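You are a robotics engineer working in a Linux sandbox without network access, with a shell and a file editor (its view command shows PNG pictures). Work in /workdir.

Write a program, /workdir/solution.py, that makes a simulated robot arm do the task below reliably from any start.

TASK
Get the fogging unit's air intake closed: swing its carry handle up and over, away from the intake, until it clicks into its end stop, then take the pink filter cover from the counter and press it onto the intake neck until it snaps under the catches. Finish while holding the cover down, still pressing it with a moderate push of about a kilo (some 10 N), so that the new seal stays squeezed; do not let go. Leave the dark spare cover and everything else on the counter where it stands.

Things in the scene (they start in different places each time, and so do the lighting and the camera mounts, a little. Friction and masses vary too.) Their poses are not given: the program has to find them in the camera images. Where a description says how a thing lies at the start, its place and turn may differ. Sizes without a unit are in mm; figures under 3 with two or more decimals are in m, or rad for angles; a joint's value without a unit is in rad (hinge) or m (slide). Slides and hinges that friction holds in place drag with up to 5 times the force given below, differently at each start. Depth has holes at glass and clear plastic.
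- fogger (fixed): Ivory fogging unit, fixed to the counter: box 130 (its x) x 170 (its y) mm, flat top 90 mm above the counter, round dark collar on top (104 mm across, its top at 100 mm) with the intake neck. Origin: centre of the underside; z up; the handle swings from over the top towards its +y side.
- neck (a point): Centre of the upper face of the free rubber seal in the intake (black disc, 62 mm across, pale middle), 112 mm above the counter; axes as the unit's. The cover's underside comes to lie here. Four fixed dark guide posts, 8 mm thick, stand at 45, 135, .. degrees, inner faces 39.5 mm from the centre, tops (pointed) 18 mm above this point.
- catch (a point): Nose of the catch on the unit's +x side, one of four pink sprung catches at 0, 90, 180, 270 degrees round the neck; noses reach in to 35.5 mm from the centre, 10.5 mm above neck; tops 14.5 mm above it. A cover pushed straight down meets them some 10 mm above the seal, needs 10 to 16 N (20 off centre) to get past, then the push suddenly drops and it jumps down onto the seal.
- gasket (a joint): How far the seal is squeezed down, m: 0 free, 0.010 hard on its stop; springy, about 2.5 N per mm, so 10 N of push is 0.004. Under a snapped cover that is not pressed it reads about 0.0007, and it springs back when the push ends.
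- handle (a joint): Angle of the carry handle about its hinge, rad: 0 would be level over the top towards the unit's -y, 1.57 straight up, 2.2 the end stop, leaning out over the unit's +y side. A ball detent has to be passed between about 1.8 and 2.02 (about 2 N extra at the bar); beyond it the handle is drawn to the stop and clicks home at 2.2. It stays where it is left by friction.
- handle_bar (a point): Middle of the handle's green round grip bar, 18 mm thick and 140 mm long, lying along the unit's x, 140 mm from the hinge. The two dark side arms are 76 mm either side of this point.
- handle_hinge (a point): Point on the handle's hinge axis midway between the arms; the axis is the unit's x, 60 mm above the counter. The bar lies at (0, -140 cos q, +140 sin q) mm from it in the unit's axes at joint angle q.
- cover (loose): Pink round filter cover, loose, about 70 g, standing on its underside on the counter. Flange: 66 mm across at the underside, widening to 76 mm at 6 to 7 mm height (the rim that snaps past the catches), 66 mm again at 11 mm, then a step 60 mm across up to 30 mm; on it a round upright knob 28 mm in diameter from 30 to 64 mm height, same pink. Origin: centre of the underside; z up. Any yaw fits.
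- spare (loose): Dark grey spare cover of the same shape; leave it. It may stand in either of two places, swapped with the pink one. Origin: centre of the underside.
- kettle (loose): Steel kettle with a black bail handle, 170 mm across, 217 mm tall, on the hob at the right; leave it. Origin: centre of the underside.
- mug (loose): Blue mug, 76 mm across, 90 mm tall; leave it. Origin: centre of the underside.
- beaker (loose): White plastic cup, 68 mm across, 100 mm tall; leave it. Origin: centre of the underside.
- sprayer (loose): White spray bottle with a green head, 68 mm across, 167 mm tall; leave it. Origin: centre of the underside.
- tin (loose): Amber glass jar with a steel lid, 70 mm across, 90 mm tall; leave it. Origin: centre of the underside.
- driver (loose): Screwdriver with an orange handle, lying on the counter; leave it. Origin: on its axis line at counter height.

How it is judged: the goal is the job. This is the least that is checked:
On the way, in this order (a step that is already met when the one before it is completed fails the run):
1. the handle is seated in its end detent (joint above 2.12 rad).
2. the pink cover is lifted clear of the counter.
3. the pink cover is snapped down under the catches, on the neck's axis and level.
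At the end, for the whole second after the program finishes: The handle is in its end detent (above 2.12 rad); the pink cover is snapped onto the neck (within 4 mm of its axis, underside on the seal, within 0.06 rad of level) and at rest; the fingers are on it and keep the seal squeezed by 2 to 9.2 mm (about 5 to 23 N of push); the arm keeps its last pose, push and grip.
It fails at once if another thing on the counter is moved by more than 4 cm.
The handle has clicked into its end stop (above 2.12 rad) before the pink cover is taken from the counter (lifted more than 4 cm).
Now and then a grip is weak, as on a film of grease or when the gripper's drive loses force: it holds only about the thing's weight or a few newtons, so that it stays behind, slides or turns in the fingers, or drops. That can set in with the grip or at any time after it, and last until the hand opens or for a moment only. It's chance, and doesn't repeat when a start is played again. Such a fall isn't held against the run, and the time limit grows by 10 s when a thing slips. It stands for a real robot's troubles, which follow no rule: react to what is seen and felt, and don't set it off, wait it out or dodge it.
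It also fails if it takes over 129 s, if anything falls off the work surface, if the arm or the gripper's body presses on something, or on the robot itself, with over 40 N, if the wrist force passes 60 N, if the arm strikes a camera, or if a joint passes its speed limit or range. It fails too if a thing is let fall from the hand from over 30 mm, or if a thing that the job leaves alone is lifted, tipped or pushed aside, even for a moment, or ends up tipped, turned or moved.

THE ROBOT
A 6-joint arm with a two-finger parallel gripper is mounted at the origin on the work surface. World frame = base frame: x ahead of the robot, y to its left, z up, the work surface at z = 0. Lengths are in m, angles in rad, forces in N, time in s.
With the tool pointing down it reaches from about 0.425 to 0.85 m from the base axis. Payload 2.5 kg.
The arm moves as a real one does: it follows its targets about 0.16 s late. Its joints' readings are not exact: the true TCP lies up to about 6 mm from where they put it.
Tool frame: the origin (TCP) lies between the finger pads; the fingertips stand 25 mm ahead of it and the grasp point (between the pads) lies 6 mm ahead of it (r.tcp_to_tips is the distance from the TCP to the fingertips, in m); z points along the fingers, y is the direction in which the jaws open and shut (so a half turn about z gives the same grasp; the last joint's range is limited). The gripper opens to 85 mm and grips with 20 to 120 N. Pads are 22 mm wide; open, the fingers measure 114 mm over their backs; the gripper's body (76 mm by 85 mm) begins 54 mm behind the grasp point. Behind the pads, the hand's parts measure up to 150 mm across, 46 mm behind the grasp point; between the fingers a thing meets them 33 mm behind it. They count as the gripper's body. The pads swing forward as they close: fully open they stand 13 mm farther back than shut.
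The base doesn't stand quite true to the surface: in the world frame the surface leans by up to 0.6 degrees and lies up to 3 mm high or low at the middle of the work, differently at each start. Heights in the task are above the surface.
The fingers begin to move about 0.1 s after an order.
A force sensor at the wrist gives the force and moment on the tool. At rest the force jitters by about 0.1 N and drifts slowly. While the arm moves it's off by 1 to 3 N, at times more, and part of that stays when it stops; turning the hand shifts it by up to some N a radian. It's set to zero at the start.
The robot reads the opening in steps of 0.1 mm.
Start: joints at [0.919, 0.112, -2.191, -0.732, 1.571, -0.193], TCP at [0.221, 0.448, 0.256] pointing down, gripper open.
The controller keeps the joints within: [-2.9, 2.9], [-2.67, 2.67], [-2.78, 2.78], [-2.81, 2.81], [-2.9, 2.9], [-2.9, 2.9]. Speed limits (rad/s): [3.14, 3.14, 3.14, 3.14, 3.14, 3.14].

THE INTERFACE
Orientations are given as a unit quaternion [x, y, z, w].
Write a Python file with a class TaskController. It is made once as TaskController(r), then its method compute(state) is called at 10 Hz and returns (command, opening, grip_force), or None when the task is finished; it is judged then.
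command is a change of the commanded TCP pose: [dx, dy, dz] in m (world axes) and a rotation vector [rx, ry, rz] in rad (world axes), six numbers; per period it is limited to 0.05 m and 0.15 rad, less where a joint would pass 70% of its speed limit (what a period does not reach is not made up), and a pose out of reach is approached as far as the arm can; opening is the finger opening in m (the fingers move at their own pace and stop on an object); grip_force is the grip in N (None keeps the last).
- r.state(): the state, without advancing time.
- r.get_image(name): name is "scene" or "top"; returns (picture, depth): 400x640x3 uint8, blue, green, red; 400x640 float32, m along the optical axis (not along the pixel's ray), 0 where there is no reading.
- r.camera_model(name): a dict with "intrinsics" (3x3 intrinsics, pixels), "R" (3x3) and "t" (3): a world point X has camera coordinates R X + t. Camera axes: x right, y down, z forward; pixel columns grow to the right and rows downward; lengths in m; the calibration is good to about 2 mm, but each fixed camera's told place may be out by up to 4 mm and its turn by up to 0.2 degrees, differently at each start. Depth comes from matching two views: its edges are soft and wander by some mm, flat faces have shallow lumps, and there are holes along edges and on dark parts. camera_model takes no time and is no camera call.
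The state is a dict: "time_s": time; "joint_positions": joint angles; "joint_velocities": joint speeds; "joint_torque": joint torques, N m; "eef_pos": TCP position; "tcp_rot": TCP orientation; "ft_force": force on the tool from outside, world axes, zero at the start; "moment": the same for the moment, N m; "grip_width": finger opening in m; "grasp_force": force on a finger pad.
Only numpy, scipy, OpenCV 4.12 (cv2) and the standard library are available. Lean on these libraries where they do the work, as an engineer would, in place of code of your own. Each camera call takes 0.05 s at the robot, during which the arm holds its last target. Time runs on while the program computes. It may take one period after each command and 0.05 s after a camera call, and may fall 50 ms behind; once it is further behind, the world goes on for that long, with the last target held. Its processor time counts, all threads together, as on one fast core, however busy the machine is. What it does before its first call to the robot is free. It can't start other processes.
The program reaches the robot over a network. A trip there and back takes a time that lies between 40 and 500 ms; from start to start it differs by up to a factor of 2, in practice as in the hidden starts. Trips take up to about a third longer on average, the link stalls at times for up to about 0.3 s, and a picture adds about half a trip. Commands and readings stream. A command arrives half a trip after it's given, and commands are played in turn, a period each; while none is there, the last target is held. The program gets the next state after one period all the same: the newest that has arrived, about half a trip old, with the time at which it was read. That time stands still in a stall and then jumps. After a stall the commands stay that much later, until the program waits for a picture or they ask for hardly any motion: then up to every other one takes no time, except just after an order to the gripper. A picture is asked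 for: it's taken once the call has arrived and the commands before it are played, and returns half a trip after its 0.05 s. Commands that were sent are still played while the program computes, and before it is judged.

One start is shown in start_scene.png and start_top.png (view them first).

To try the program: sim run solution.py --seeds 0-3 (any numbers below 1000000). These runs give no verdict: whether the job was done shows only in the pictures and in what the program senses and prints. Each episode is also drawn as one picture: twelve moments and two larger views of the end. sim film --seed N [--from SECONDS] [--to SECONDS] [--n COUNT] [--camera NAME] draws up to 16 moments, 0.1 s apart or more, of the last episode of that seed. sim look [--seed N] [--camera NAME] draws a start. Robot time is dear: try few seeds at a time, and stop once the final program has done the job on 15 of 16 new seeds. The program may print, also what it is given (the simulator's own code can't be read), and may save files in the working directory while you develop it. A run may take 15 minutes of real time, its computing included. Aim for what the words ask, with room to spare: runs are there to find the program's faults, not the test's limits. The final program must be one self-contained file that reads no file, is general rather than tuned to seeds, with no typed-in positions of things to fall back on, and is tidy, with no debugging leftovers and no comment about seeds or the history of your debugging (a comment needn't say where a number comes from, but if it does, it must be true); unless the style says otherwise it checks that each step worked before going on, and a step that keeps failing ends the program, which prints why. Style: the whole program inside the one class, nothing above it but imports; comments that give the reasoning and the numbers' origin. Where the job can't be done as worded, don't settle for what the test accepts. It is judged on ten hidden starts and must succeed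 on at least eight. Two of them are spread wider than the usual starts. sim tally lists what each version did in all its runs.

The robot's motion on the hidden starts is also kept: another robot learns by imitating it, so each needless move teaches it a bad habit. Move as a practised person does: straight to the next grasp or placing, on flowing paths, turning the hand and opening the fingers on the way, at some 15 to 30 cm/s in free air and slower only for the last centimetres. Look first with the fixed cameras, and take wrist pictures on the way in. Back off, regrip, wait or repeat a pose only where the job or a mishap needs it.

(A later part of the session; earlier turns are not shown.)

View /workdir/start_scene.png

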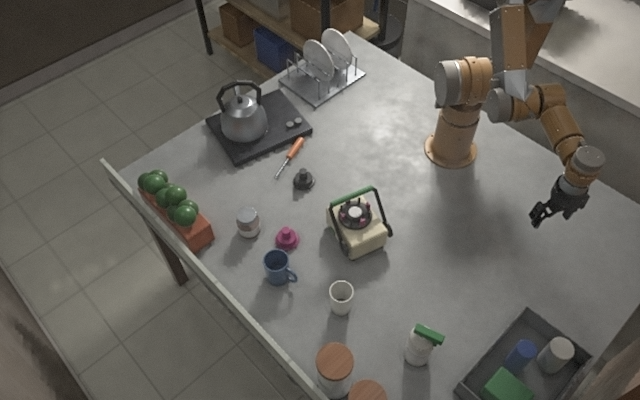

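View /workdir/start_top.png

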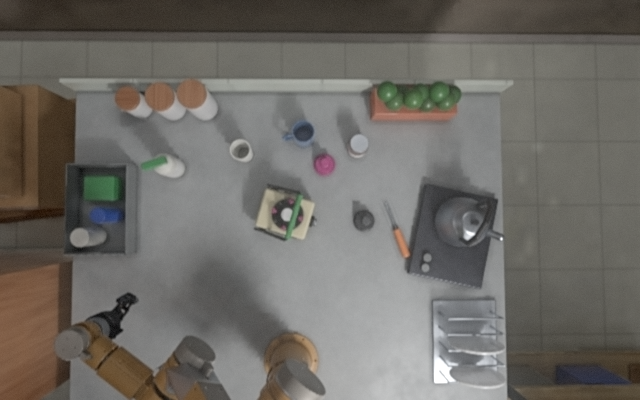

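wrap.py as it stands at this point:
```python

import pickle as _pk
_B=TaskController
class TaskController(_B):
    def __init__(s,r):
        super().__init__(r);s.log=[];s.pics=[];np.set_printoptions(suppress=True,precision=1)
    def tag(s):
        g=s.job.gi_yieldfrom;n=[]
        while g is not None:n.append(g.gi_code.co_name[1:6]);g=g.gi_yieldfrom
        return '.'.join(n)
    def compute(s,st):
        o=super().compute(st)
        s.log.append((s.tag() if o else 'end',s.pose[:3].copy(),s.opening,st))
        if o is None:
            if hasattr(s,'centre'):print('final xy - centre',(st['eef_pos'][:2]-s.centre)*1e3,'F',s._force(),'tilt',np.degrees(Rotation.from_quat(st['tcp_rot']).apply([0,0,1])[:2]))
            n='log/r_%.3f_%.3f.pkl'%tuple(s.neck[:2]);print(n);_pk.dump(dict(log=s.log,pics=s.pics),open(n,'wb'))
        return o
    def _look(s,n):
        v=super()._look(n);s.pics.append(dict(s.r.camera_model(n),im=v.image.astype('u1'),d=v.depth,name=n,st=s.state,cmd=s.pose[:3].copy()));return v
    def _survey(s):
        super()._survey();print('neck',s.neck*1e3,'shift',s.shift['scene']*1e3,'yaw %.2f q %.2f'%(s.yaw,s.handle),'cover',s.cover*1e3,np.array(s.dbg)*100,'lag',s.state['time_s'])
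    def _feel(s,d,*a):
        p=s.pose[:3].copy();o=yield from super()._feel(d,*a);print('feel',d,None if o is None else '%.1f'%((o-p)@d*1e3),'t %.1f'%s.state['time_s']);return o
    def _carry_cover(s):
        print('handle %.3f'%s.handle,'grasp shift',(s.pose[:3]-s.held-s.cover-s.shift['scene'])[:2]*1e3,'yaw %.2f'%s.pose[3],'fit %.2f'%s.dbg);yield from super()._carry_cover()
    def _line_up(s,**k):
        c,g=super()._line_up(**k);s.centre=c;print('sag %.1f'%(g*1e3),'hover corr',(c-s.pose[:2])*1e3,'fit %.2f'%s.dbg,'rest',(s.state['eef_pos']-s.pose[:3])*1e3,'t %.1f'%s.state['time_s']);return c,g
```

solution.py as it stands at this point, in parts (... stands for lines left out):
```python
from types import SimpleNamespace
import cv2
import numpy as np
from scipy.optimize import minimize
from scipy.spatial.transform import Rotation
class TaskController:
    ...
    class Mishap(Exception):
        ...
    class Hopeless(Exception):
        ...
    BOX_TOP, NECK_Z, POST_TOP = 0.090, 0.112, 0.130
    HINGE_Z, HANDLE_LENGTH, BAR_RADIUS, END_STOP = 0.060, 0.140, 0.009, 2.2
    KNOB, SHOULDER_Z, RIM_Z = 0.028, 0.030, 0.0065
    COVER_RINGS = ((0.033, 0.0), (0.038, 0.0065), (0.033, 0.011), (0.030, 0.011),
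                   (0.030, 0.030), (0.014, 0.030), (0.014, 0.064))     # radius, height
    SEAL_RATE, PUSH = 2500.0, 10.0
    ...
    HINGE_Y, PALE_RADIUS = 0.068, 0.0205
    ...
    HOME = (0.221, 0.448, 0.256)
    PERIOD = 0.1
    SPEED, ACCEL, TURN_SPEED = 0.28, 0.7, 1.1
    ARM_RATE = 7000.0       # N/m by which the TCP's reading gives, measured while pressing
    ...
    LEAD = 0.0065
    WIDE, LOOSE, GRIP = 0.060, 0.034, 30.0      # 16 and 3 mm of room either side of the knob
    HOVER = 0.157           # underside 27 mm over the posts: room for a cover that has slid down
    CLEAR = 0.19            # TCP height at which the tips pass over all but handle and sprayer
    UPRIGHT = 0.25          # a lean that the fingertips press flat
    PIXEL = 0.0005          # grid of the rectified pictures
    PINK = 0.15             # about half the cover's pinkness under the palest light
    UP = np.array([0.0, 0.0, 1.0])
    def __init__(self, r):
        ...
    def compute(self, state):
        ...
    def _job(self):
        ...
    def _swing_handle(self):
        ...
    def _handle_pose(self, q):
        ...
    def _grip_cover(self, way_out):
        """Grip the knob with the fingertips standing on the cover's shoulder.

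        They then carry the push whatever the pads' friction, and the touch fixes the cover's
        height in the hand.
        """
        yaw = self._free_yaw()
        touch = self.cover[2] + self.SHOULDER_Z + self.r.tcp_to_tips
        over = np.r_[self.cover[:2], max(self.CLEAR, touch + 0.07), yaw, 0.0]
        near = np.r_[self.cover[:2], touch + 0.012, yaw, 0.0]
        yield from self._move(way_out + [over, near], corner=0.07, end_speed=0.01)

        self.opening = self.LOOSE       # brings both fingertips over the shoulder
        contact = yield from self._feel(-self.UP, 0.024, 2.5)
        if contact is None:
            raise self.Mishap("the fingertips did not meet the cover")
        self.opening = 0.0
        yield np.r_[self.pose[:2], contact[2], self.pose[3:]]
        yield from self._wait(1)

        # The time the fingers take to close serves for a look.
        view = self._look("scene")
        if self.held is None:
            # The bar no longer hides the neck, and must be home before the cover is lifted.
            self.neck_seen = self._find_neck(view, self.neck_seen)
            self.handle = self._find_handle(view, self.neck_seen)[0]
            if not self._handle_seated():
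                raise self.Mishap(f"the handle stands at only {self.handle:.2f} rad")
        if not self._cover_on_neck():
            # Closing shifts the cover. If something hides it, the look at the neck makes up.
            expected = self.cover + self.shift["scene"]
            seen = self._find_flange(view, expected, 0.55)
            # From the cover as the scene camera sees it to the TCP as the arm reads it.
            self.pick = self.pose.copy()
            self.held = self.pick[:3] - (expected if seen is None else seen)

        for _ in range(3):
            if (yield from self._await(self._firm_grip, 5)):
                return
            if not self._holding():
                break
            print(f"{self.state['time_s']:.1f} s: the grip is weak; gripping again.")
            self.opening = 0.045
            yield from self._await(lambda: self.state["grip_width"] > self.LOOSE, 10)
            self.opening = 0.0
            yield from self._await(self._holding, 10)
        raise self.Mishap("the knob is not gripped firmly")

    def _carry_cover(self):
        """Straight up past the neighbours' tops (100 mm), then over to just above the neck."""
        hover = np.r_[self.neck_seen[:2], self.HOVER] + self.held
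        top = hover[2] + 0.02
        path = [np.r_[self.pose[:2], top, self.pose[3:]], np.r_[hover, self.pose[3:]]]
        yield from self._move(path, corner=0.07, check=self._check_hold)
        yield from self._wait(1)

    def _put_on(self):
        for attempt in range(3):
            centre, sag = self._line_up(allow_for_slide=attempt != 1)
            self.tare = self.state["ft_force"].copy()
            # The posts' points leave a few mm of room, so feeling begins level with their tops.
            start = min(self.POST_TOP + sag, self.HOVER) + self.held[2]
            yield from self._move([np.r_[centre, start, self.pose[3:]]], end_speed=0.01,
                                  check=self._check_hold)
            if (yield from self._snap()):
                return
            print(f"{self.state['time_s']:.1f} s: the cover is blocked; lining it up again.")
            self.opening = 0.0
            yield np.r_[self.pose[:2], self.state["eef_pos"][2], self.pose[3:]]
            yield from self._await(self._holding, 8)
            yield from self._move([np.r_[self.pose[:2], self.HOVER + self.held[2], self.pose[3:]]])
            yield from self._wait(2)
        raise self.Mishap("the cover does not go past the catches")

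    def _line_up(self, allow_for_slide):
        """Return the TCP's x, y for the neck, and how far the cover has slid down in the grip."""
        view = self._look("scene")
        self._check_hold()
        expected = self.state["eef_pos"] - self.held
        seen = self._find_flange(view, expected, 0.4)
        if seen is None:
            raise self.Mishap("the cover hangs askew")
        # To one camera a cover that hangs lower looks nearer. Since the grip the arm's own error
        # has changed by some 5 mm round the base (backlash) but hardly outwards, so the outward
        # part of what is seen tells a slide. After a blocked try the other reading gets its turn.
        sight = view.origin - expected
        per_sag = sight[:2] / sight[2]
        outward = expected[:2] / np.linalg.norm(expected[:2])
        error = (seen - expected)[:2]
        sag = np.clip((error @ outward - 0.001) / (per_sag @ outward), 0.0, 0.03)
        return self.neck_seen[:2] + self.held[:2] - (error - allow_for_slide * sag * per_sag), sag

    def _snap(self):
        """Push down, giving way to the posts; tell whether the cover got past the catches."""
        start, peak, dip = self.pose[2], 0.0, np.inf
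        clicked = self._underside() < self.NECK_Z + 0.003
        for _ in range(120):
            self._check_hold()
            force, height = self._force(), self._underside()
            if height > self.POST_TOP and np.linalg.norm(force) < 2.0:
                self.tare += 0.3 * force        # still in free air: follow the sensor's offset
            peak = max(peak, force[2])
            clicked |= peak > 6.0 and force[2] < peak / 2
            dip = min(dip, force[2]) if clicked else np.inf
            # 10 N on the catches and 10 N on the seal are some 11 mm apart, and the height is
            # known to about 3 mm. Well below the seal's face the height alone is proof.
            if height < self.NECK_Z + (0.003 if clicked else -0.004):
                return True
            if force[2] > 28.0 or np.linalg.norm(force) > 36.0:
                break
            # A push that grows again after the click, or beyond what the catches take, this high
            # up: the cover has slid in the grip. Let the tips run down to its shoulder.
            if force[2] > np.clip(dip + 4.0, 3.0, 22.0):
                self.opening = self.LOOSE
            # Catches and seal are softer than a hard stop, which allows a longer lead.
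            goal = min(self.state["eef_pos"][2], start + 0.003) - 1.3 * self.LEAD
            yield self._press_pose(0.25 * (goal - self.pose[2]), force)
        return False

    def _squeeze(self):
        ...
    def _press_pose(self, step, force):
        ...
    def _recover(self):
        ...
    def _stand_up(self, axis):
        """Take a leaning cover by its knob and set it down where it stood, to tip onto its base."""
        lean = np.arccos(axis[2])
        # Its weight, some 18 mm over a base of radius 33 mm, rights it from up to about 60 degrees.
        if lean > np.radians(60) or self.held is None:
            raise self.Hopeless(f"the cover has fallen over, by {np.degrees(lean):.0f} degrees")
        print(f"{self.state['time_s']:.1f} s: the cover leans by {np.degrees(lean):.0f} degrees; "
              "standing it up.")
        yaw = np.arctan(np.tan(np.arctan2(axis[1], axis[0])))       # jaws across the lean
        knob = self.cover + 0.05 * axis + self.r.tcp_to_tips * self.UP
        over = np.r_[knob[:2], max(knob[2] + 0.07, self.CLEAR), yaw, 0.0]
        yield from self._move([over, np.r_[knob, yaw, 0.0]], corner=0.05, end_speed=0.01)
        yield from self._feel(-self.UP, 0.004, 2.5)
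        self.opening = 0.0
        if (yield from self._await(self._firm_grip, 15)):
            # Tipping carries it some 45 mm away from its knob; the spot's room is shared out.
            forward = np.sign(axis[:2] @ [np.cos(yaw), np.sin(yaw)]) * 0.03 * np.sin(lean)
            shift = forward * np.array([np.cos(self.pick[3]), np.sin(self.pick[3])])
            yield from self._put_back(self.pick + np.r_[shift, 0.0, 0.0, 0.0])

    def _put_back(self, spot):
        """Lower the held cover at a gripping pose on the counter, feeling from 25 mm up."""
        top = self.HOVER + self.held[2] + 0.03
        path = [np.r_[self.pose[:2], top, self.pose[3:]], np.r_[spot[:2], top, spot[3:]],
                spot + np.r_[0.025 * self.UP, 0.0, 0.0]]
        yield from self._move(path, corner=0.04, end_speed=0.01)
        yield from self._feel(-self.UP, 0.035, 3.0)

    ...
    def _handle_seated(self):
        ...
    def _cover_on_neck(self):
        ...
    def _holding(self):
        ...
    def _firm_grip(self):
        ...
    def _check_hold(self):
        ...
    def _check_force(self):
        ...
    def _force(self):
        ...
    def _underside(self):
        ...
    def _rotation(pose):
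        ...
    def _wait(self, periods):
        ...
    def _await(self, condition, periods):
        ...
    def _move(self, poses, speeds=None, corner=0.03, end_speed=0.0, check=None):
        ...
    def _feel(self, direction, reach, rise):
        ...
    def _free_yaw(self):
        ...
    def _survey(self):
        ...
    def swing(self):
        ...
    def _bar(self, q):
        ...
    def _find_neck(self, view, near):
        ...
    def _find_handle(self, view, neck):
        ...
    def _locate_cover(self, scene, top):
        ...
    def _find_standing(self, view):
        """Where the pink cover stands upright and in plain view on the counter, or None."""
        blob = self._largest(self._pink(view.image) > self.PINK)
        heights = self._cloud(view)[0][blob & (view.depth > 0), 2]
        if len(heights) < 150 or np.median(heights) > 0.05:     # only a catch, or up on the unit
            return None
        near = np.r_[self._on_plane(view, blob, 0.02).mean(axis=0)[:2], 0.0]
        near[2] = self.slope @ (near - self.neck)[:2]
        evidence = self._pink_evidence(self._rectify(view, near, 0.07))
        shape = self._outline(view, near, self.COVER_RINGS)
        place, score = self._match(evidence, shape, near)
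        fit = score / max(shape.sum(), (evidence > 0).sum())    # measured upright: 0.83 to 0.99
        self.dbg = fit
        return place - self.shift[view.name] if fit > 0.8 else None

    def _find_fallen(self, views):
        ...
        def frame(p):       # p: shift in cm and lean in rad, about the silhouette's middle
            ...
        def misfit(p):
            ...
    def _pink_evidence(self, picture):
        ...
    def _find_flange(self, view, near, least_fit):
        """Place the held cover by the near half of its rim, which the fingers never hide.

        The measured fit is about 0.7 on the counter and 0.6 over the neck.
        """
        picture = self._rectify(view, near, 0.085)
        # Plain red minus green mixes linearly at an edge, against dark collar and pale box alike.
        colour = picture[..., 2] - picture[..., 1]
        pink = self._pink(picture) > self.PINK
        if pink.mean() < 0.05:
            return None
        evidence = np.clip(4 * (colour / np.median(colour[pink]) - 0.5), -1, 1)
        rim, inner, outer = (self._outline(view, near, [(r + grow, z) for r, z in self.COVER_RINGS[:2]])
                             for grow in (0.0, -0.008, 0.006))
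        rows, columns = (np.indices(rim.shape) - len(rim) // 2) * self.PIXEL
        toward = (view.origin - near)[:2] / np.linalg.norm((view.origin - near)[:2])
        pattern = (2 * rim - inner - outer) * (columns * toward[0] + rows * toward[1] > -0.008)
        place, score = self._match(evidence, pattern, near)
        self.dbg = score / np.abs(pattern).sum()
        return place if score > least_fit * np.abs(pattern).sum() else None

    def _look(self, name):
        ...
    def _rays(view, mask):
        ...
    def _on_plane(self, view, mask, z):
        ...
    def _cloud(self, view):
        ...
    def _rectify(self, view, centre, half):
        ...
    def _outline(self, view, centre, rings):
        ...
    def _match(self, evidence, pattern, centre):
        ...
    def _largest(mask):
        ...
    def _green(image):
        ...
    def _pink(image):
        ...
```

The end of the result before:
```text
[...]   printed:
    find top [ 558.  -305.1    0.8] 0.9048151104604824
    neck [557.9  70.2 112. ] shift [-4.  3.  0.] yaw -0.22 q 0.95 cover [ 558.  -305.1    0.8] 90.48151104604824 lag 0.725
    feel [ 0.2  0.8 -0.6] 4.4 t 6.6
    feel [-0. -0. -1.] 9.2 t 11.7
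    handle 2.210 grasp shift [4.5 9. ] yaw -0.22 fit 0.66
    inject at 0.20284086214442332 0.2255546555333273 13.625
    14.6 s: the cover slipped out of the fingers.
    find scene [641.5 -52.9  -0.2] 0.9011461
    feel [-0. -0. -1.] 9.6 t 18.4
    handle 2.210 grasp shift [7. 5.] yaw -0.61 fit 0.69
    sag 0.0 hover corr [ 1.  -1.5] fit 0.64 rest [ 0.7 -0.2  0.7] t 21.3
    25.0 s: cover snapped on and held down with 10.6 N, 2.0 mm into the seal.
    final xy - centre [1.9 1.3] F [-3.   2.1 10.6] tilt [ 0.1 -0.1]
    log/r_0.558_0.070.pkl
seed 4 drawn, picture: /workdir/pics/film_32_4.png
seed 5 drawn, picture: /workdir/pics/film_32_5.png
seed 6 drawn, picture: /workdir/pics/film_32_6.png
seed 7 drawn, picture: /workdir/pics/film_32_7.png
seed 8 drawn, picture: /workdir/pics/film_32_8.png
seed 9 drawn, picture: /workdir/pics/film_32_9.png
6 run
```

```bash
cd /workdir; cat ed0.py - > ed.py <<'E'
between("    HOVER =","    CLEAR =",'''    # Heights of the held cover's underside. Carried, it clears the posts even if it has slid to
    # the end of its 34 mm knob. Hovering, it would meet the catches before it left the fingers,
    # which could otherwise shut and come down on top of it.
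    CARRY, HOVER = 0.175, 0.142
''')
between("        hover = np.r_[self.neck_seen[:2], self.HOVER]","    def _put_on",'''        hover = np.r_[self.neck_seen[:2], self.HOVER] + self.held
        top, turn = self.CARRY + self.held[2], self.pose[3:]
        path = [np.r_[self.pose[:2], top, turn], np.r_[hover[:2], top, turn], np.r_[hover, turn]]
        forces = []
        for pose in self._move(path, corner=0.06, check=self._check_hold):
            forces.append(self.state["ft_force"])
            yield pose
        self.tare = np.median(forces, axis=0)       # the sensor's offset plus the cover's weight
        yield from self._wait(1)

''')
rep('''            self.tare = self.state["ft_force"].copy()
            # The posts' points leave a few mm of room, so feeling begins level with their tops.
            start = min(self.POST_TOP + sag, self.HOVER) + self.held[2]
''','''            if np.linalg.norm(self._force()) < 3.0:     # hanging free, and at rest: a better tare
                self.tare = self.state["ft_force"].copy()
            start = min(self.POST_TOP + 0.001 + sag, self.HOVER) + self.held[2]
''')
rep('''            if height > self.POST_TOP and np.linalg.norm(force) < 2.0:
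                self.tare += 0.3 * force        # still in free air: follow the sensor's offset
''','')
rep("(error @ outward - 0.001) /","error @ outward /")
rep("top = self.HOVER + self.held[2] + 0.03","top = self.CARRY + self.held[2] + 0.01")
rep("some 45 mm away","some 55 mm away")
rep("* 0.03 * np.sin(lean)","* 0.04 * np.sin(lean)")
rep("        self.dbg = fit\n","")
rep("        self.dbg = score / np.abs(pattern).sum()\n","")
rep('''        yaw = self._free_yaw()
''','''        if not 0.39 < np.linalg.norm(self.cover[:2]) < 0.87:    # a little beyond the stated reach
            raise self.Hopeless("the cover is out of reach")
        yaw = self._free_yaw()
''')
open('solution.py','w').write(s)
E
python3 ed.py; sed -i "s/,np.array(s.dbg)\*100//;s/,'fit %.2f'%s.dbg//" wrap.py; sed -i "s/,s.dbg//;s/^TRIG.*/TRIG={517:0,516:0,549:.006,532:.005}/" inj.py
cat solution.py wrap.py inj.py > devi.py; sim run devi.py --seeds 4-7; cat solution.py
```

```text
seed 4: ran (26.77 s, 0.5 s of it while the program computed)
  peaks (forces smoothed over 0.04 s; joint_speed as a share of its limit): {'wrist_N': 27.94, 'joint_speed': 0.22}
  printed:
    find top [ 628.3 -162.7   -0.5]
    neck [531.7  -2.7 112. ] shift [-6.  -4.7  0. ] yaw -0.30 q 0.87 cover [ 628.3 -162.7   -0.5] lag 0.9083
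    feel [ 0.2  0.8 -0.6] 10.3 t 8.0
    feel [-0. -0. -1.] 5.2 t 11.8
    handle 2.220 grasp shift [4.5 0. ] yaw -0.30
    inject at 0.004103612873936964 0.2261300263324017 14.1167
    15.3 s: the cover slipped out of the fingers.
    find scene None
    find top None
    fallen [ 1.   2.3 -1.2] [ 5.6  8.1 99.5]
    feel [-0. -0. -1.] 6.2 t 22.1
    25.1 s: cover snapped on and held down with 9.7 N, 5.1 mm into the seal.
    log/r_0.532_-0.003.pkl
seed 5: ran (20.78 s, 0.21 s of it while the program computed)
  peaks (forces smoothed over 0.04 s; joint_speed as a share of its limit): {'wrist_N': 23.87, 'joint_speed': 0.27}
  printed:
    find top [ 566.4 -152.4   -1.6]
    neck [515.7  50.1 112. ] shift [-0.7 -3.   0. ] yaw -0.29 q 1.03 cover [ 566.4 -152.4   -1.6] lag 0.7917
    feel [ 0.2  0.8 -0.6] 11.2 t 7.3
    feel [-0. -0. -1.] 8.8 t 11.6
    handle 2.205 grasp shift [4.5 2. ] yaw -0.29
    sag 0.0 hover corr [4.5 0. ] rest [ 0.3 -0.2  1.3] t 14.6
    inject at 0.003968632710444792 0.19803992128080997 14.2167
    19.2 s: cover snapped on and held down with 9.5 N, 3.9 mm into the seal.
    final xy - centre [0.3 1.4] F [ 0.8 -0.4  9.5] tilt [0.3 0.2]
    log/r_0.516_0.050.pkl
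seed 6: ran (39.82 s, 0.4 s of it while the program computed)
  peaks (forces smoothed over 0.04 s; joint_speed as a share of its limit): {'wrist_N': 45.29, 'joint_speed': 0.34}
  printed:
    find top [ 561.5 -183.3   -0.4]
    neck [549.2  79.7 112. ] shift [2.3 0.  0. ] yaw -0.18 q 1.03 cover [ 561.5 -183.3   -0.4] lag 0.625
    feel [ 0.1  0.8 -0.6] 8.7 t 7.0
    feel [-0. -0. -1.] 6.2 t 11.2
    handle 2.210 grasp shift [4.  1.5] yaw -0.18
    inject at 0.005737495803072932 0.22588430027924897 13.525
    sag 1.7 hover corr [ 0.3 -2.3] rest [4.6 3.2 7. ] t 14.5
    15.4 s: the cover slipped out of the fingers.
    find scene None
    find top None
    fallen [ -8.8 -14.8  12.5] [29.7 34.  89.2]
    18.8 s: the cover leans by 27 degrees; standing it up.
    feel [-0. -0. -1.] None t 22.1
    feel [-0. -0. -1.] 4.6 t 26.8
    find scene [ 562.6 -185.6   -0.5]
    feel [-0. -0. -1.] 6.1 t 31.1
    handle 2.210 grasp shift [2. 2.] yaw -0.18
    sag 0.0 hover corr [3.5 1. ] rest [ 0.5 -0.2  0.9] t 34.5
    38.2 s: cover snapped on and held down with 8.7 N, 3.6 mm into the seal.
    final xy - centre [1.  0.3] F [-3.7 -0.3  8.7] tilt [ 0.2 -0. ]
    log/r_0.549_0.080.pkl
seed 7: ran (20.72 s, 0.2 s of it while the program computed)
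  peaks (forces smoothed over 0.04 s; joint_speed as a share of its limit): {'wrist_N': 35.49, 'joint_speed': 0.26}
  printed:
    find top [ 566.7 -140.5   -1. ]
    neck [517.2  31.  112. ] shift [-5.7  1.7  0. ] yaw -0.32 q 1.06 cover [ 566.7 -140.5   -1. ] lag 0.8417
    feel [ 0.3  0.8 -0.6] 9.0 t 7.3
    feel [-0. -0. -1.] 6.9 t 11.7
    handle 2.200 grasp shift [4.5 1.5] yaw -0.45
    sag 0.0 hover corr [ 7.  -0.5] rest [ 0.4 -0.1  1.2] t 15.0
    inject at 0.003736611912282155 0.19984297630100273 14.4583
    19.1 s: cover snapped on and held down with 9.9 N, 4.0 mm into the seal.
    final xy - centre [1.6 0.4] F [0.  1.1 9.9] tilt [ 0.4 -0. ]
    log/r_0.517_0.031.pkl
seed 4 drawn, picture: /workdir/pics/film_36_4.png
seed 5 drawn, picture: /workdir/pics/film_36_5.png
seed 6 drawn, picture: /workdir/pics/film_36_6.png
seed 7 drawn, picture: /workdir/pics/film_36_7.png
4 run
from types import SimpleNamespace

import cv2
import numpy as np
from scipy.optimize import minimize
from scipy.spatial.transform import Rotation


class TaskController:
    """Swings the fogger's handle into its stop, then presses the pink cover on and holds it.

    The fixed cameras and the arm are each out by some mm, while the cover has 1.5 mm of play
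    between the guide posts. So sight brings the hand near, the cover is lined up with the neck
    within one camera (whose error then cancels), and every contact is finished by feel.

    The job is a generator that yields one hand pose [x, y, z, yaw, tilt] per period. Tilt turns
    the hand about its own x axis. Units: m, rad, N, s.
    """

    class Mishap(Exception):
        """A step went wrong in a way that a fresh look and another try may mend."""

    class Hopeless(Exception):
        """The job cannot go on."""

    # The unit and the cover, from the task's description; heights are above the counter.
    BOX_TOP, NECK_Z, POST_TOP = 0.090, 0.112, 0.130
    HINGE_Z, HANDLE_LENGTH, BAR_RADIUS, END_STOP = 0.060, 0.140, 0.009, 2.2
    KNOB, SHOULDER_Z, RIM_Z = 0.028, 0.030, 0.0065
    COVER_RINGS = ((0.033, 0.0), (0.038, 0.0065), (0.033, 0.011), (0.030, 0.011),
                   (0.030, 0.030), (0.014, 0.030), (0.014, 0.064))     # radius, height
    SEAL_RATE, PUSH = 2500.0, 10.0
    # Not in the description, so measured in the pictures: the hinge's distance from the neck
    # along the unit's y, and the radius of the seal's pale middle.
    HINGE_Y, PALE_RADIUS = 0.068, 0.0205

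    # The controller starts at the robot's stated start pose. The first reading cannot stand in
    # for it: that is up to 7 mm off until the joints have moved.
    HOME = (0.221, 0.448, 0.256)
    PERIOD = 0.1
    SPEED, ACCEL, TURN_SPEED = 0.28, 0.7, 1.1
    ARM_RATE = 7000.0       # N/m by which the TCP's reading gives, measured while pressing
    # A contact is reported some 0.6 s after the command that made it. When feeling, the target
    # therefore closes a quarter of the gap per period to a point LEAD beyond the last reading.
    # That is about 7 mm/s, and bounds the overshoot however slow the link is.
    LEAD = 0.0065
    WIDE, LOOSE, GRIP = 0.060, 0.034, 30.0      # 16 and 3 mm of room either side of the knob
    # Heights of the held cover's underside. Carried, it clears the posts even if it has slid to
    # the end of its 34 mm knob. Hovering, it would meet the catches before it left the fingers,
    # which could otherwise shut and come down on top of it.
    CARRY, HOVER = 0.175, 0.142
    CLEAR = 0.19            # TCP height at which the tips pass over all but handle and sprayer
    UPRIGHT = 0.25          # a lean that the fingertips press flat
    PIXEL = 0.0005          # grid of the rectified pictures
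    PINK = 0.15             # about half the cover's pinkness under the palest light
    UP = np.array([0.0, 0.0, 1.0])

    def __init__(self, r):
        self.r = r
        self.state = self.pose = self.held = None
        self.opening = self.WIDE
        self.job = self._job()

    def compute(self, state):
        self.state = state
        if self.pose is None:
            across = Rotation.from_quat(state["tcp_rot"]).apply([1.0, 0.0, 0.0])
            self.pose = np.r_[self.HOME, np.arctan2(across[1], across[0]), 0.0]
        try:
            pose = next(self.job)
        except StopIteration:
            return None
        except self.Hopeless as reason:
            print(f"Giving up: {reason}.")
            return None
        turn = self._rotation(pose) * self._rotation(self.pose).inv()
        command = np.r_[pose[:3] - self.pose[:3], turn.as_rotvec()]
        self.pose = np.array(pose)
        return command, self.opening, self.GRIP

    # ------------------------------------------------------------------ the job

    def _job(self):
        self._survey()
        for _ in range(5):
            try:
                way_out = [] if self._handle_seated() else (yield from self._swing_handle())
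                yield from self._grip_cover(way_out)
                if self._cover_on_neck():       # it fell there: it only needs pressing
                    if not (yield from self._snap()):
                        raise self.Mishap("the cover does not go past the catches")
                else:
                    yield from self._carry_cover()
                    yield from self._put_on()
                yield from self._squeeze()
                return
            except self.Mishap as mishap:
                print(f"{self.state['time_s']:.1f} s: {mishap}.")
                last = mishap
                yield from self._recover()
        raise self.Hopeless(f"five tries failed, the last because {last}")

    def _swing_handle(self):
        """Straddle the bar and sweep it over with the inside of one finger.

        Clamping the bar would make the stiff arm fight the hinge over every mm of error.
        Returns the poses that lead clear of the bar, for the next move to flow through.
        """
        start = self._handle_pose(self.handle)
        beside = start - np.r_[0.018 * self.swing, 0.0, 0.0]        # bar midway between the pads
        above = beside - np.r_[self._rotation(start).apply([0.0, 0.0, 0.07]), 0.0, 0.0]
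        near_stop = self.END_STOP - 0.05                            # 7 mm short
        arc = [self._handle_pose(q) for q in np.linspace(min(self.handle, near_stop), near_stop, 12)]
        yield from self._move([above, beside] + arc, [self.SPEED, 0.2] + [0.15] * len(arc),
                              corner=0.05, end_speed=0.01, check=self._check_force)
        onward = np.sin(self.END_STOP) * self.swing + np.cos(self.END_STOP) * self.UP
        # Hinge friction drags steadily, so only the stop makes the force climb by 4 N.
        if (yield from self._feel(onward, 0.022, 4.0)) is None:
            raise self.Mishap("the handle's end stop was not felt")
        self.handle = self.END_STOP
        # Off the bar first, lest the pad drag it back up; the other finger has 42 mm of room.
        off = self.pose - np.r_[0.015 * onward, 0.0, 0.0]
        return [off, off + np.r_[0.045 * self.UP - 0.012 * self.swing, 0.0, 0.0]]

    def _handle_pose(self, q):
        """Hand pose with one pad against the bar at handle angle q."""
        # While the bar still rises steeply an upright pad could lock on it by friction, so the
        # hand leans with the handle.
        tilt = np.clip(0.45 * (1.6 - q), 0.0, 0.35)
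        pose = np.r_[self._bar(q), self.yaw, self.side * tilt]
        offset = [0.0, -self.side * (self.WIDE / 2 - self.BAR_RADIUS), -0.006]
        pose[:3] += self._rotation(pose).apply(offset)
        # Leaning, the lower fingertip is some 32 mm under the TCP; it must pass over the neck.
        pose[2] = max(pose[2], self.POST_TOP + 0.034)
        return pose

    def _grip_cover(self, way_out):
        """Grip the knob with the fingertips standing on the cover's shoulder.

        They then carry the push whatever the pads' friction, and the touch fixes the cover's
        height in the hand.
        """
        if not 0.39 < np.linalg.norm(self.cover[:2]) < 0.87:    # a little beyond the stated reach
            raise self.Hopeless("the cover is out of reach")
        yaw = self._free_yaw()
        touch = self.cover[2] + self.SHOULDER_Z + self.r.tcp_to_tips
        over = np.r_[self.cover[:2], max(self.CLEAR, touch + 0.07), yaw, 0.0]
        near = np.r_[self.cover[:2], touch + 0.012, yaw, 0.0]
        yield from self._move(way_out + [over, near], corner=0.07, end_speed=0.01)

        self.opening = self.LOOSE       # brings both fingertips over the shoulder
        contact = yield from self._feel(-self.UP, 0.024, 2.5)
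        if contact is None:
            raise self.Mishap("the fingertips did not meet the cover")
        self.opening = 0.0
        yield np.r_[self.pose[:2], contact[2], self.pose[3:]]
        yield from self._wait(1)

        # The time the fingers take to close serves for a look.
        view = self._look("scene")
        if self.held is None:
            # The bar no longer hides the neck, and must be home before the cover is lifted.
            self.neck_seen = self._find_neck(view, self.neck_seen)
            self.handle = self._find_handle(view, self.neck_seen)[0]
            if not self._handle_seated():
                raise self.Mishap(f"the handle stands at only {self.handle:.2f} rad")
        if not self._cover_on_neck():
            # Closing shifts the cover. If something hides it, the look at the neck makes up.
            expected = self.cover + self.shift["scene"]
            seen = self._find_flange(view, expected, 0.55)
            # From the cover as the scene camera sees it to the TCP as the arm reads it.
            self.pick = self.pose.copy()
            self.held = self.pick[:3] - (expected if seen is None else seen)

        for _ in range(3):
            if (yield from self._await(self._firm_grip, 5)):
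                return
            if not self._holding():
                break
            print(f"{self.state['time_s']:.1f} s: the grip is weak; gripping again.")
            self.opening = 0.045
            yield from self._await(lambda: self.state["grip_width"] > self.LOOSE, 10)
            self.opening = 0.0
            yield from self._await(self._holding, 10)
        raise self.Mishap("the knob is not gripped firmly")

    def _carry_cover(self):
        """Straight up past the neighbours' tops (100 mm), then over to just above the neck."""
        hover = np.r_[self.neck_seen[:2], self.HOVER] + self.held
        top, turn = self.CARRY + self.held[2], self.pose[3:]
        path = [np.r_[self.pose[:2], top, turn], np.r_[hover[:2], top, turn], np.r_[hover, turn]]
        forces = []
        for pose in self._move(path, corner=0.06, check=self._check_hold):
            forces.append(self.state["ft_force"])
            yield pose
        self.tare = np.median(forces, axis=0)       # the sensor's offset plus the cover's weight
        yield from self._wait(1)

    def _put_on(self):
        for attempt in range(3):
            centre, sag = self._line_up(allow_for_slide=attempt != 1)
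            if np.linalg.norm(self._force()) < 3.0:     # hanging free, and at rest: a better tare
                self.tare = self.state["ft_force"].copy()
            start = min(self.POST_TOP + 0.001 + sag, self.HOVER) + self.held[2]
            yield from self._move([np.r_[centre, start, self.pose[3:]]], end_speed=0.01,
                                  check=self._check_hold)
            if (yield from self._snap()):
                return
            print(f"{self.state['time_s']:.1f} s: the cover is blocked; lining it up again.")
            self.opening = 0.0
            yield np.r_[self.pose[:2], self.state["eef_pos"][2], self.pose[3:]]
            yield from self._await(self._holding, 8)
            yield from self._move([np.r_[self.pose[:2], self.HOVER + self.held[2], self.pose[3:]]])
            yield from self._wait(2)
        raise self.Mishap("the cover does not go past the catches")

    def _line_up(self, allow_for_slide):
        """Return the TCP's x, y for the neck, and how far the cover has slid down in the grip."""
        view = self._look("scene")
        self._check_hold()
< truncated lines 292-560 >
...k. The top one is nearer and looks straight
        # down, so it counts double.
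        necks = {v.name: self._find_neck(v, np.r_[middle, self.NECK_Z]) for v in (top, scene)}
        self.neck = (2 * necks["top"] + necks["scene"]) / 3
        self.neck_seen = necks["scene"]
        self.shift = {name: neck - self.neck for name, neck in necks.items()}
        self.slope = (plane[:2] + self._cloud(scene)[1][:2]) / 2

        # The bar is the largest green thing over the unit, and gives the unit's x axis.
        over = np.linalg.norm(points[..., :2] - necks["top"][:2], axis=-1) < 0.2
        bar = self._green(top.image) & over & (points[..., 2] > self.NECK_Z)
        bar &= self._largest(cv2.dilate(bar.astype(np.uint8), np.ones((5, 5), np.uint8)))
        if bar.sum() < 60:
            raise self.Hopeless("the handle is not to be seen")
        line = cv2.fitLine(points[bar][:, :2].astype(np.float32), cv2.DIST_L2, 0, 0.01, 0.01)
        self.yaw = np.arctan(np.tan(np.arctan2(line[1, 0], line[0, 0], dtype=float)))

        # The hinge is at the end where the side arms run and the box reaches 16 mm farther.
        to_unit = Rotation.from_euler("z", -self.yaw)
        x, y, z = to_unit.apply(points[over] - necks["top"]).T
        arms = y[(np.abs(np.abs(x) - 0.078) < 0.006) & (np.abs(y) < 0.09) & (z > 0.035 - self.NECK_Z)]
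        x, y, _ = to_unit.apply(face - necks["top"]).T
        ends = np.percentile(y[(np.abs(x) < 0.065) & (np.abs(y) < 0.11)], [1, 99])
        self.side = 1.0 if arms.sum() / max(len(arms), 1) + 2 * ends.sum() > 0 else -1.0
        self.handle, self.yaw = self._find_handle(top, necks["top"])

        self.cover, axis = self._locate_cover(scene, top)
        if axis[2] < np.cos(self.UPRIGHT):
            raise self.Hopeless("the pink cover does not stand upright")
        # Glass and clear plastic give no depth: a wide hole counts as a thing 100 mm tall.
        holes = cv2.morphologyEx((top.depth == 0).astype(np.uint8), cv2.MORPH_OPEN,
                                 np.ones((3, 3), np.uint8)) > 0
        things = np.vstack([points[points[..., 2] > 0.02], self._on_plane(top, holes, 0.1)])
        things -= self.shift["top"]
        self.obstacles = things[np.linalg.norm((things - self.cover)[:, :2], axis=1) > 0.045]

    @property
    def swing(self):
        """The unit's +y."""
        return self.side * np.array([-np.sin(self.yaw), np.cos(self.yaw), 0.0])

    def _bar(self, q):
        along = self.HINGE_Y - self.HANDLE_LENGTH * np.cos(q)
        return np.r_[self.neck[:2], self.HINGE_Z + self.HANDLE_LENGTH * np.sin(q)] + along * self.swing

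    def _find_neck(self, view, near):
        """Match the pattern of pale middle, dark collar and bright box; the bar is left out."""
        picture = self._rectify(view, near, 0.1)
        usable = cv2.dilate(self._green(picture).astype(np.uint8), np.ones((7, 7), np.uint8)) == 0
        dark, bright = np.percentile(picture[..., 1][usable], [8, 90])
        evidence = np.clip(3 * (picture[..., 1] - (dark + bright) / 2) / (bright - dark), -1, 1)
        pattern = (self._outline(view, near, [(0.064, -0.022)])
                   - 2 * self._outline(view, near, [(0.052, -0.022), (0.052, -0.012)])
                   + 2 * self._outline(view, near, [(self.PALE_RADIUS, 0.0)]))
        neck, score = self._match(evidence * usable, pattern, near)
        if score < 0.3 * np.abs(pattern).sum():
            raise self.Hopeless("the intake neck is not to be seen")
        return neck

    def _find_handle(self, view, neck):
        """Return the handle angle that explains most green pixels, and the yaw of the bar."""
        green = self._green(view.image)
        low, high = (self._on_plane(view, green, z) - neck for z in (0.0, 1.0))
        rays = high - low
        close = np.linalg.norm((low + 0.17 * rays)[:, :2], axis=1) < 0.22
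        axes = np.array([[np.cos(self.yaw), np.sin(self.yaw), 0.0], self.swing]).T
        q = np.arange(0.45, 2.35, 0.005)[:, None]
        height = self.HINGE_Z + self.HANDLE_LENGTH * np.sin(q)
        x, y = np.moveaxis((low[close] + height[..., None] * rays[close]) @ axes, -1, 0)
        y = y - self.HINGE_Y + self.HANDLE_LENGTH * np.cos(q)
        votes = np.maximum(1 - (y / 0.016) ** 2, 0) * (np.abs(x) < 0.08)
        best = votes.sum(axis=1).argmax()
        on_bar = votes[best] > 0
        if on_bar.sum() < 120:      # the whole bar covers about 300 pixels
            raise self.Hopeless("the handle is not to be seen")
        skew = np.polyfit(x[best, on_bar], y[best, on_bar], 1)[0]
        return q[best, 0], self.yaw + self.side * np.arctan(skew)

    def _locate_cover(self, scene, top):
        """The cover's origin and axis, however it lies."""
        place = self._find_standing(top)
        return self._find_fallen([scene, top]) if place is None else (place, self.UP)

    def _find_standing(self, view):
        """Where the pink cover stands upright and in plain view on the counter, or None."""
        blob = self._largest(self._pink(view.image) > self.PINK)
        heights = self._cloud(view)[0][blob & (view.depth > 0), 2]
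        if len(heights) < 150 or np.median(heights) > 0.05:     # only a catch, or up on the unit
            return None
        near = np.r_[self._on_plane(view, blob, 0.02).mean(axis=0)[:2], 0.0]
        near[2] = self.slope @ (near - self.neck)[:2]
        evidence = self._pink_evidence(self._rectify(view, near, 0.07))
        shape = self._outline(view, near, self.COVER_RINGS)
        place, score = self._match(evidence, shape, near)
        fit = score / max(shape.sum(), (evidence > 0).sum())    # measured upright: 0.83 to 0.99
        return place - self.shift[view.name] if fit > 0.8 else None

    def _find_fallen(self, views):
        """Origin and axis of a cover lying any way, from both cameras' silhouettes and depth.

        The silhouette is the sharper cue, but where the pink catches blend into it two leans
        may fit; depth, with a small weight, decides between them.
        """
        targets, surface, normal, right = [], [], 0.0, 0.0
        quarters = self.yaw + np.arange(4) * np.pi / 2
        catches = self.neck + np.c_[0.042 * np.cos(quarters), 0.042 * np.sin(quarters), [0.01] * 4]
        for view in views:
            blob = self._largest(self._pink(view.image) > self.PINK)
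            if blob.sum() < 150:
                raise self.Hopeless("the pink cover is not to be seen")
            inner = cv2.erode(blob.astype(np.uint8), np.ones((5, 5), np.uint8)) > 0
            surface.append(self._cloud(view)[0][inner & (view.depth > 0)] - self.shift[view.name])
            eye = view.origin - self.shift[view.name]
            ray = self._rays(view, blob).mean(axis=0)
            across = np.eye(3) - np.outer(ray, ray) / (ray @ ray)
            normal, right = normal + across, right + across @ eye
            # A 64 pixel patch round the blob, enlarged four times.
            u, v = np.argwhere(blob).mean(axis=0)[::-1]
            zoom = np.array([[4, 0, 128 - 4 * u], [0, 4, 128 - 4 * v], [0, 0, 1]])
            evidence = self._pink_evidence(cv2.warpPerspective(view.image, zoom, (256, 256)))
            camera = zoom @ view.matrix
            for x, y, w in (catches - eye) @ camera.T:      # pink too, so they prove nothing
                cv2.circle(evidence, (round(x / w), round(y / w)), 11, 0.0, -1)
            targets.append((eye, camera, evidence))
        middle = np.linalg.solve(normal, right)             # where the two rays pass closest

        angles = np.linspace(0.0, 2 * np.pi, 20, endpoint=False)
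        rings = np.array([np.c_[r * np.cos(angles), r * np.sin(angles), np.full(20, z)]
                          for r, z in self.COVER_RINGS])

        # Distance in mm from the cover's surface, by height and radius from -30 mm on.
        profile = np.ones((128, 128), np.uint8)
        corners = np.array([(0, 0), *self.COVER_RINGS, (0, self.COVER_RINGS[-1][1])])
        cv2.polylines(profile, [np.round(1000 * corners + 30).astype(np.int32)], False, 0)
        distance = np.minimum(cv2.distanceTransform(profile, cv2.DIST_L2, 5), 15.0)
        surface = np.vstack(surface)

        def frame(p):       # p: shift in cm and lean in rad, about the silhouette's middle
            lean = Rotation.from_rotvec([p[3], p[4], 0.0]).as_matrix()
            return middle + 0.01 * p[:3] - 0.022 * lean[:, 2], lean

        def misfit(p):
            origin, lean = frame(p)
            x, y, z = 1000 * ((surface - origin) @ lean).T
            row, column = np.clip(np.array([z, np.hypot(x, y)]) + 30.5, 0, 127).astype(int)
            total = 0.07 * np.sum(distance[row, column] ** 2)
            for eye, camera, evidence in targets:
                pixels = (rings @ lean.T + origin - eye) @ camera.T
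                pixels = np.round(16 * pixels[..., :2] / pixels[..., 2:]).astype(np.int32)
                mask = np.zeros(evidence.shape, np.uint8)
                for part in (pixels[:3], pixels[3:5], pixels[5:]):      # flange, step, knob
                    cv2.fillConvexPoly(mask, cv2.convexHull(part.reshape(-1, 2)), 1, cv2.LINE_8, 4)
                total -= cv2.mean(evidence, mask)[0] * cv2.countNonZero(mask)
            return total

        leans = np.arange(-2.0, 2.1, 0.4)
        starts = sorted((np.array([0, 0, 0, a, b]) for a in leans for b in leans
                         if np.hypot(a, b) < 2.3), key=misfit)[:8]
        best = min((minimize(misfit, p, method="Nelder-Mead",
                             options={"initial_simplex": p + 0.3 * np.eye(6, 5), "maxfev": 150})
                    for p in starts), key=lambda result: result.fun)
        origin, lean = frame(best.x)
        return origin, lean[:, 2]

    def _pink_evidence(self, picture):
        """+1 on the cover, -1 off it, changing at about half of its own pinkness."""
        pink = self._pink(picture)
        return np.clip(4 * (pink / np.median(pink[pink > self.PINK]) - 0.45), -1, 1)

    def _find_flange(self, view, near, least_fit):
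        """Place the held cover by the near half of its rim, which the fingers never hide.

        The measured fit is about 0.7 on the counter and 0.6 over the neck.
        """
        picture = self._rectify(view, near, 0.085)
        # Plain red minus green mixes linearly at an edge, against dark collar and pale box alike.
        colour = picture[..., 2] - picture[..., 1]
        pink = self._pink(picture) > self.PINK
        if pink.mean() < 0.05:
            return None
        evidence = np.clip(4 * (colour / np.median(colour[pink]) - 0.5), -1, 1)
        rim, inner, outer = (self._outline(view, near, [(r + grow, z) for r, z in self.COVER_RINGS[:2]])
                             for grow in (0.0, -0.008, 0.006))
        rows, columns = (np.indices(rim.shape) - len(rim) // 2) * self.PIXEL
        toward = (view.origin - near)[:2] / np.linalg.norm((view.origin - near)[:2])
        pattern = (2 * rim - inner - outer) * (columns * toward[0] + rows * toward[1] > -0.008)
        place, score = self._match(evidence, pattern, near)
        return place if score > least_fit * np.abs(pattern).sum() else None

    def _look(self, name):
        image, depth = self.r.get_image(name)
        self.state = self.r.state()
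        model = self.r.camera_model(name)
        return SimpleNamespace(name=name, image=image.astype(np.float32), depth=depth,
                               matrix=model["intrinsics"] @ model["R"],
                               origin=-model["R"].T @ model["t"])

    @staticmethod
    def _rays(view, mask):
        rows, columns = np.nonzero(mask)
        return np.c_[columns, rows, np.ones(len(rows))] @ np.linalg.inv(view.matrix).T

    def _on_plane(self, view, mask, z):
        rays = self._rays(view, mask)
        return view.origin + rays * (z - view.origin[2]) / rays[:, 2:]

    def _cloud(self, view):
        """Points per pixel with heights over the counter (NaN in holes), and the counter's plane.

        Depth is biased by up to 12 mm, which the fitted plane takes out.
        """
        valid = view.depth > 0
        points = np.full(view.depth.shape + (3,), np.nan)
        points[valid] = view.origin + self._rays(view, valid) * view.depth[valid, None]
        sample = points[::3, ::3][valid[::3, ::3]]
        sample = sample[(sample[:, 0] > 0.15) & (np.hypot(sample[:, 0], sample[:, 1]) < 0.85)]
        terms, plane = np.c_[sample[:, :2], np.ones(len(sample))], np.zeros(3)
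        for band in (0.03, 0.012):
            flat = np.abs(terms @ plane - sample[:, 2]) < band
            plane = np.linalg.lstsq(terms[flat], sample[flat, 2], rcond=None)[0]
        points[..., 2] -= points[..., :2] @ plane[:2] + plane[2]
        return points, plane

    def _rectify(self, view, centre, half):
        """The picture as projected on the level plane through `centre`; columns x, rows y."""
        n = round(half / self.PIXEL)
        corner = centre - view.origin - np.array([n, n, 0]) * self.PIXEL
        grid = np.c_[[self.PIXEL, 0, 0], [0, self.PIXEL, 0], corner]
        return cv2.warpPerspective(view.image, view.matrix @ grid, (2 * n + 1, 2 * n + 1),
                                   flags=cv2.INTER_CUBIC | cv2.WARP_INVERSE_MAP)

    def _outline(self, view, centre, rings):
        """Silhouette, in the rectified picture, of a round body given as (radius, height) rings."""
        n, fine = round(0.085 / self.PIXEL), 16 / self.PIXEL        # 4 bits under the pixel
        mask = np.zeros((2 * n + 1, 2 * n + 1), np.uint8)
        sight = centre - view.origin
        for ring, following in zip(rings, list(rings[1:]) + [rings[-1]]):
            for radius, z in np.linspace(ring, following, 8):
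                scale = sight[2] / (sight[2] + z)
                middle = np.round(sight[:2] * (scale - 1) * fine).astype(int) + 16 * n
                cv2.circle(mask, middle.tolist(), round(radius * scale * fine), 1, -1, cv2.LINE_8, 4)
        return mask.astype(np.float32)

    def _match(self, evidence, pattern, centre):
        scores = cv2.filter2D(evidence.astype(np.float32), -1, pattern.astype(np.float32),
                              borderType=cv2.BORDER_CONSTANT)
        _, score, _, pixel = cv2.minMaxLoc(scores)
        return centre + np.r_[np.array(pixel) - len(scores) // 2, 0.0] * self.PIXEL, score

    @staticmethod
    def _largest(mask):
        count, labels, stats, _ = cv2.connectedComponentsWithStats(mask.astype(np.uint8))
        return labels == (1 + stats[1:, cv2.CC_STAT_AREA].argmax() if count > 1 else -1)

    @staticmethod
    def _green(image):
        blue, green, red = np.moveaxis(image, -1, 0)
        return green - np.maximum(blue, red) > 0.11 * (green + 10)

    @staticmethod
    def _pink(image):
        """About 0.45 on the cover and 0 on grey; asking for blue too rules out orange and wood."""
        blue, green, red = np.moveaxis(image, -1, 0)
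        return (np.minimum(red, 2 * blue - green) - green) / (np.abs(red) + 10)
```

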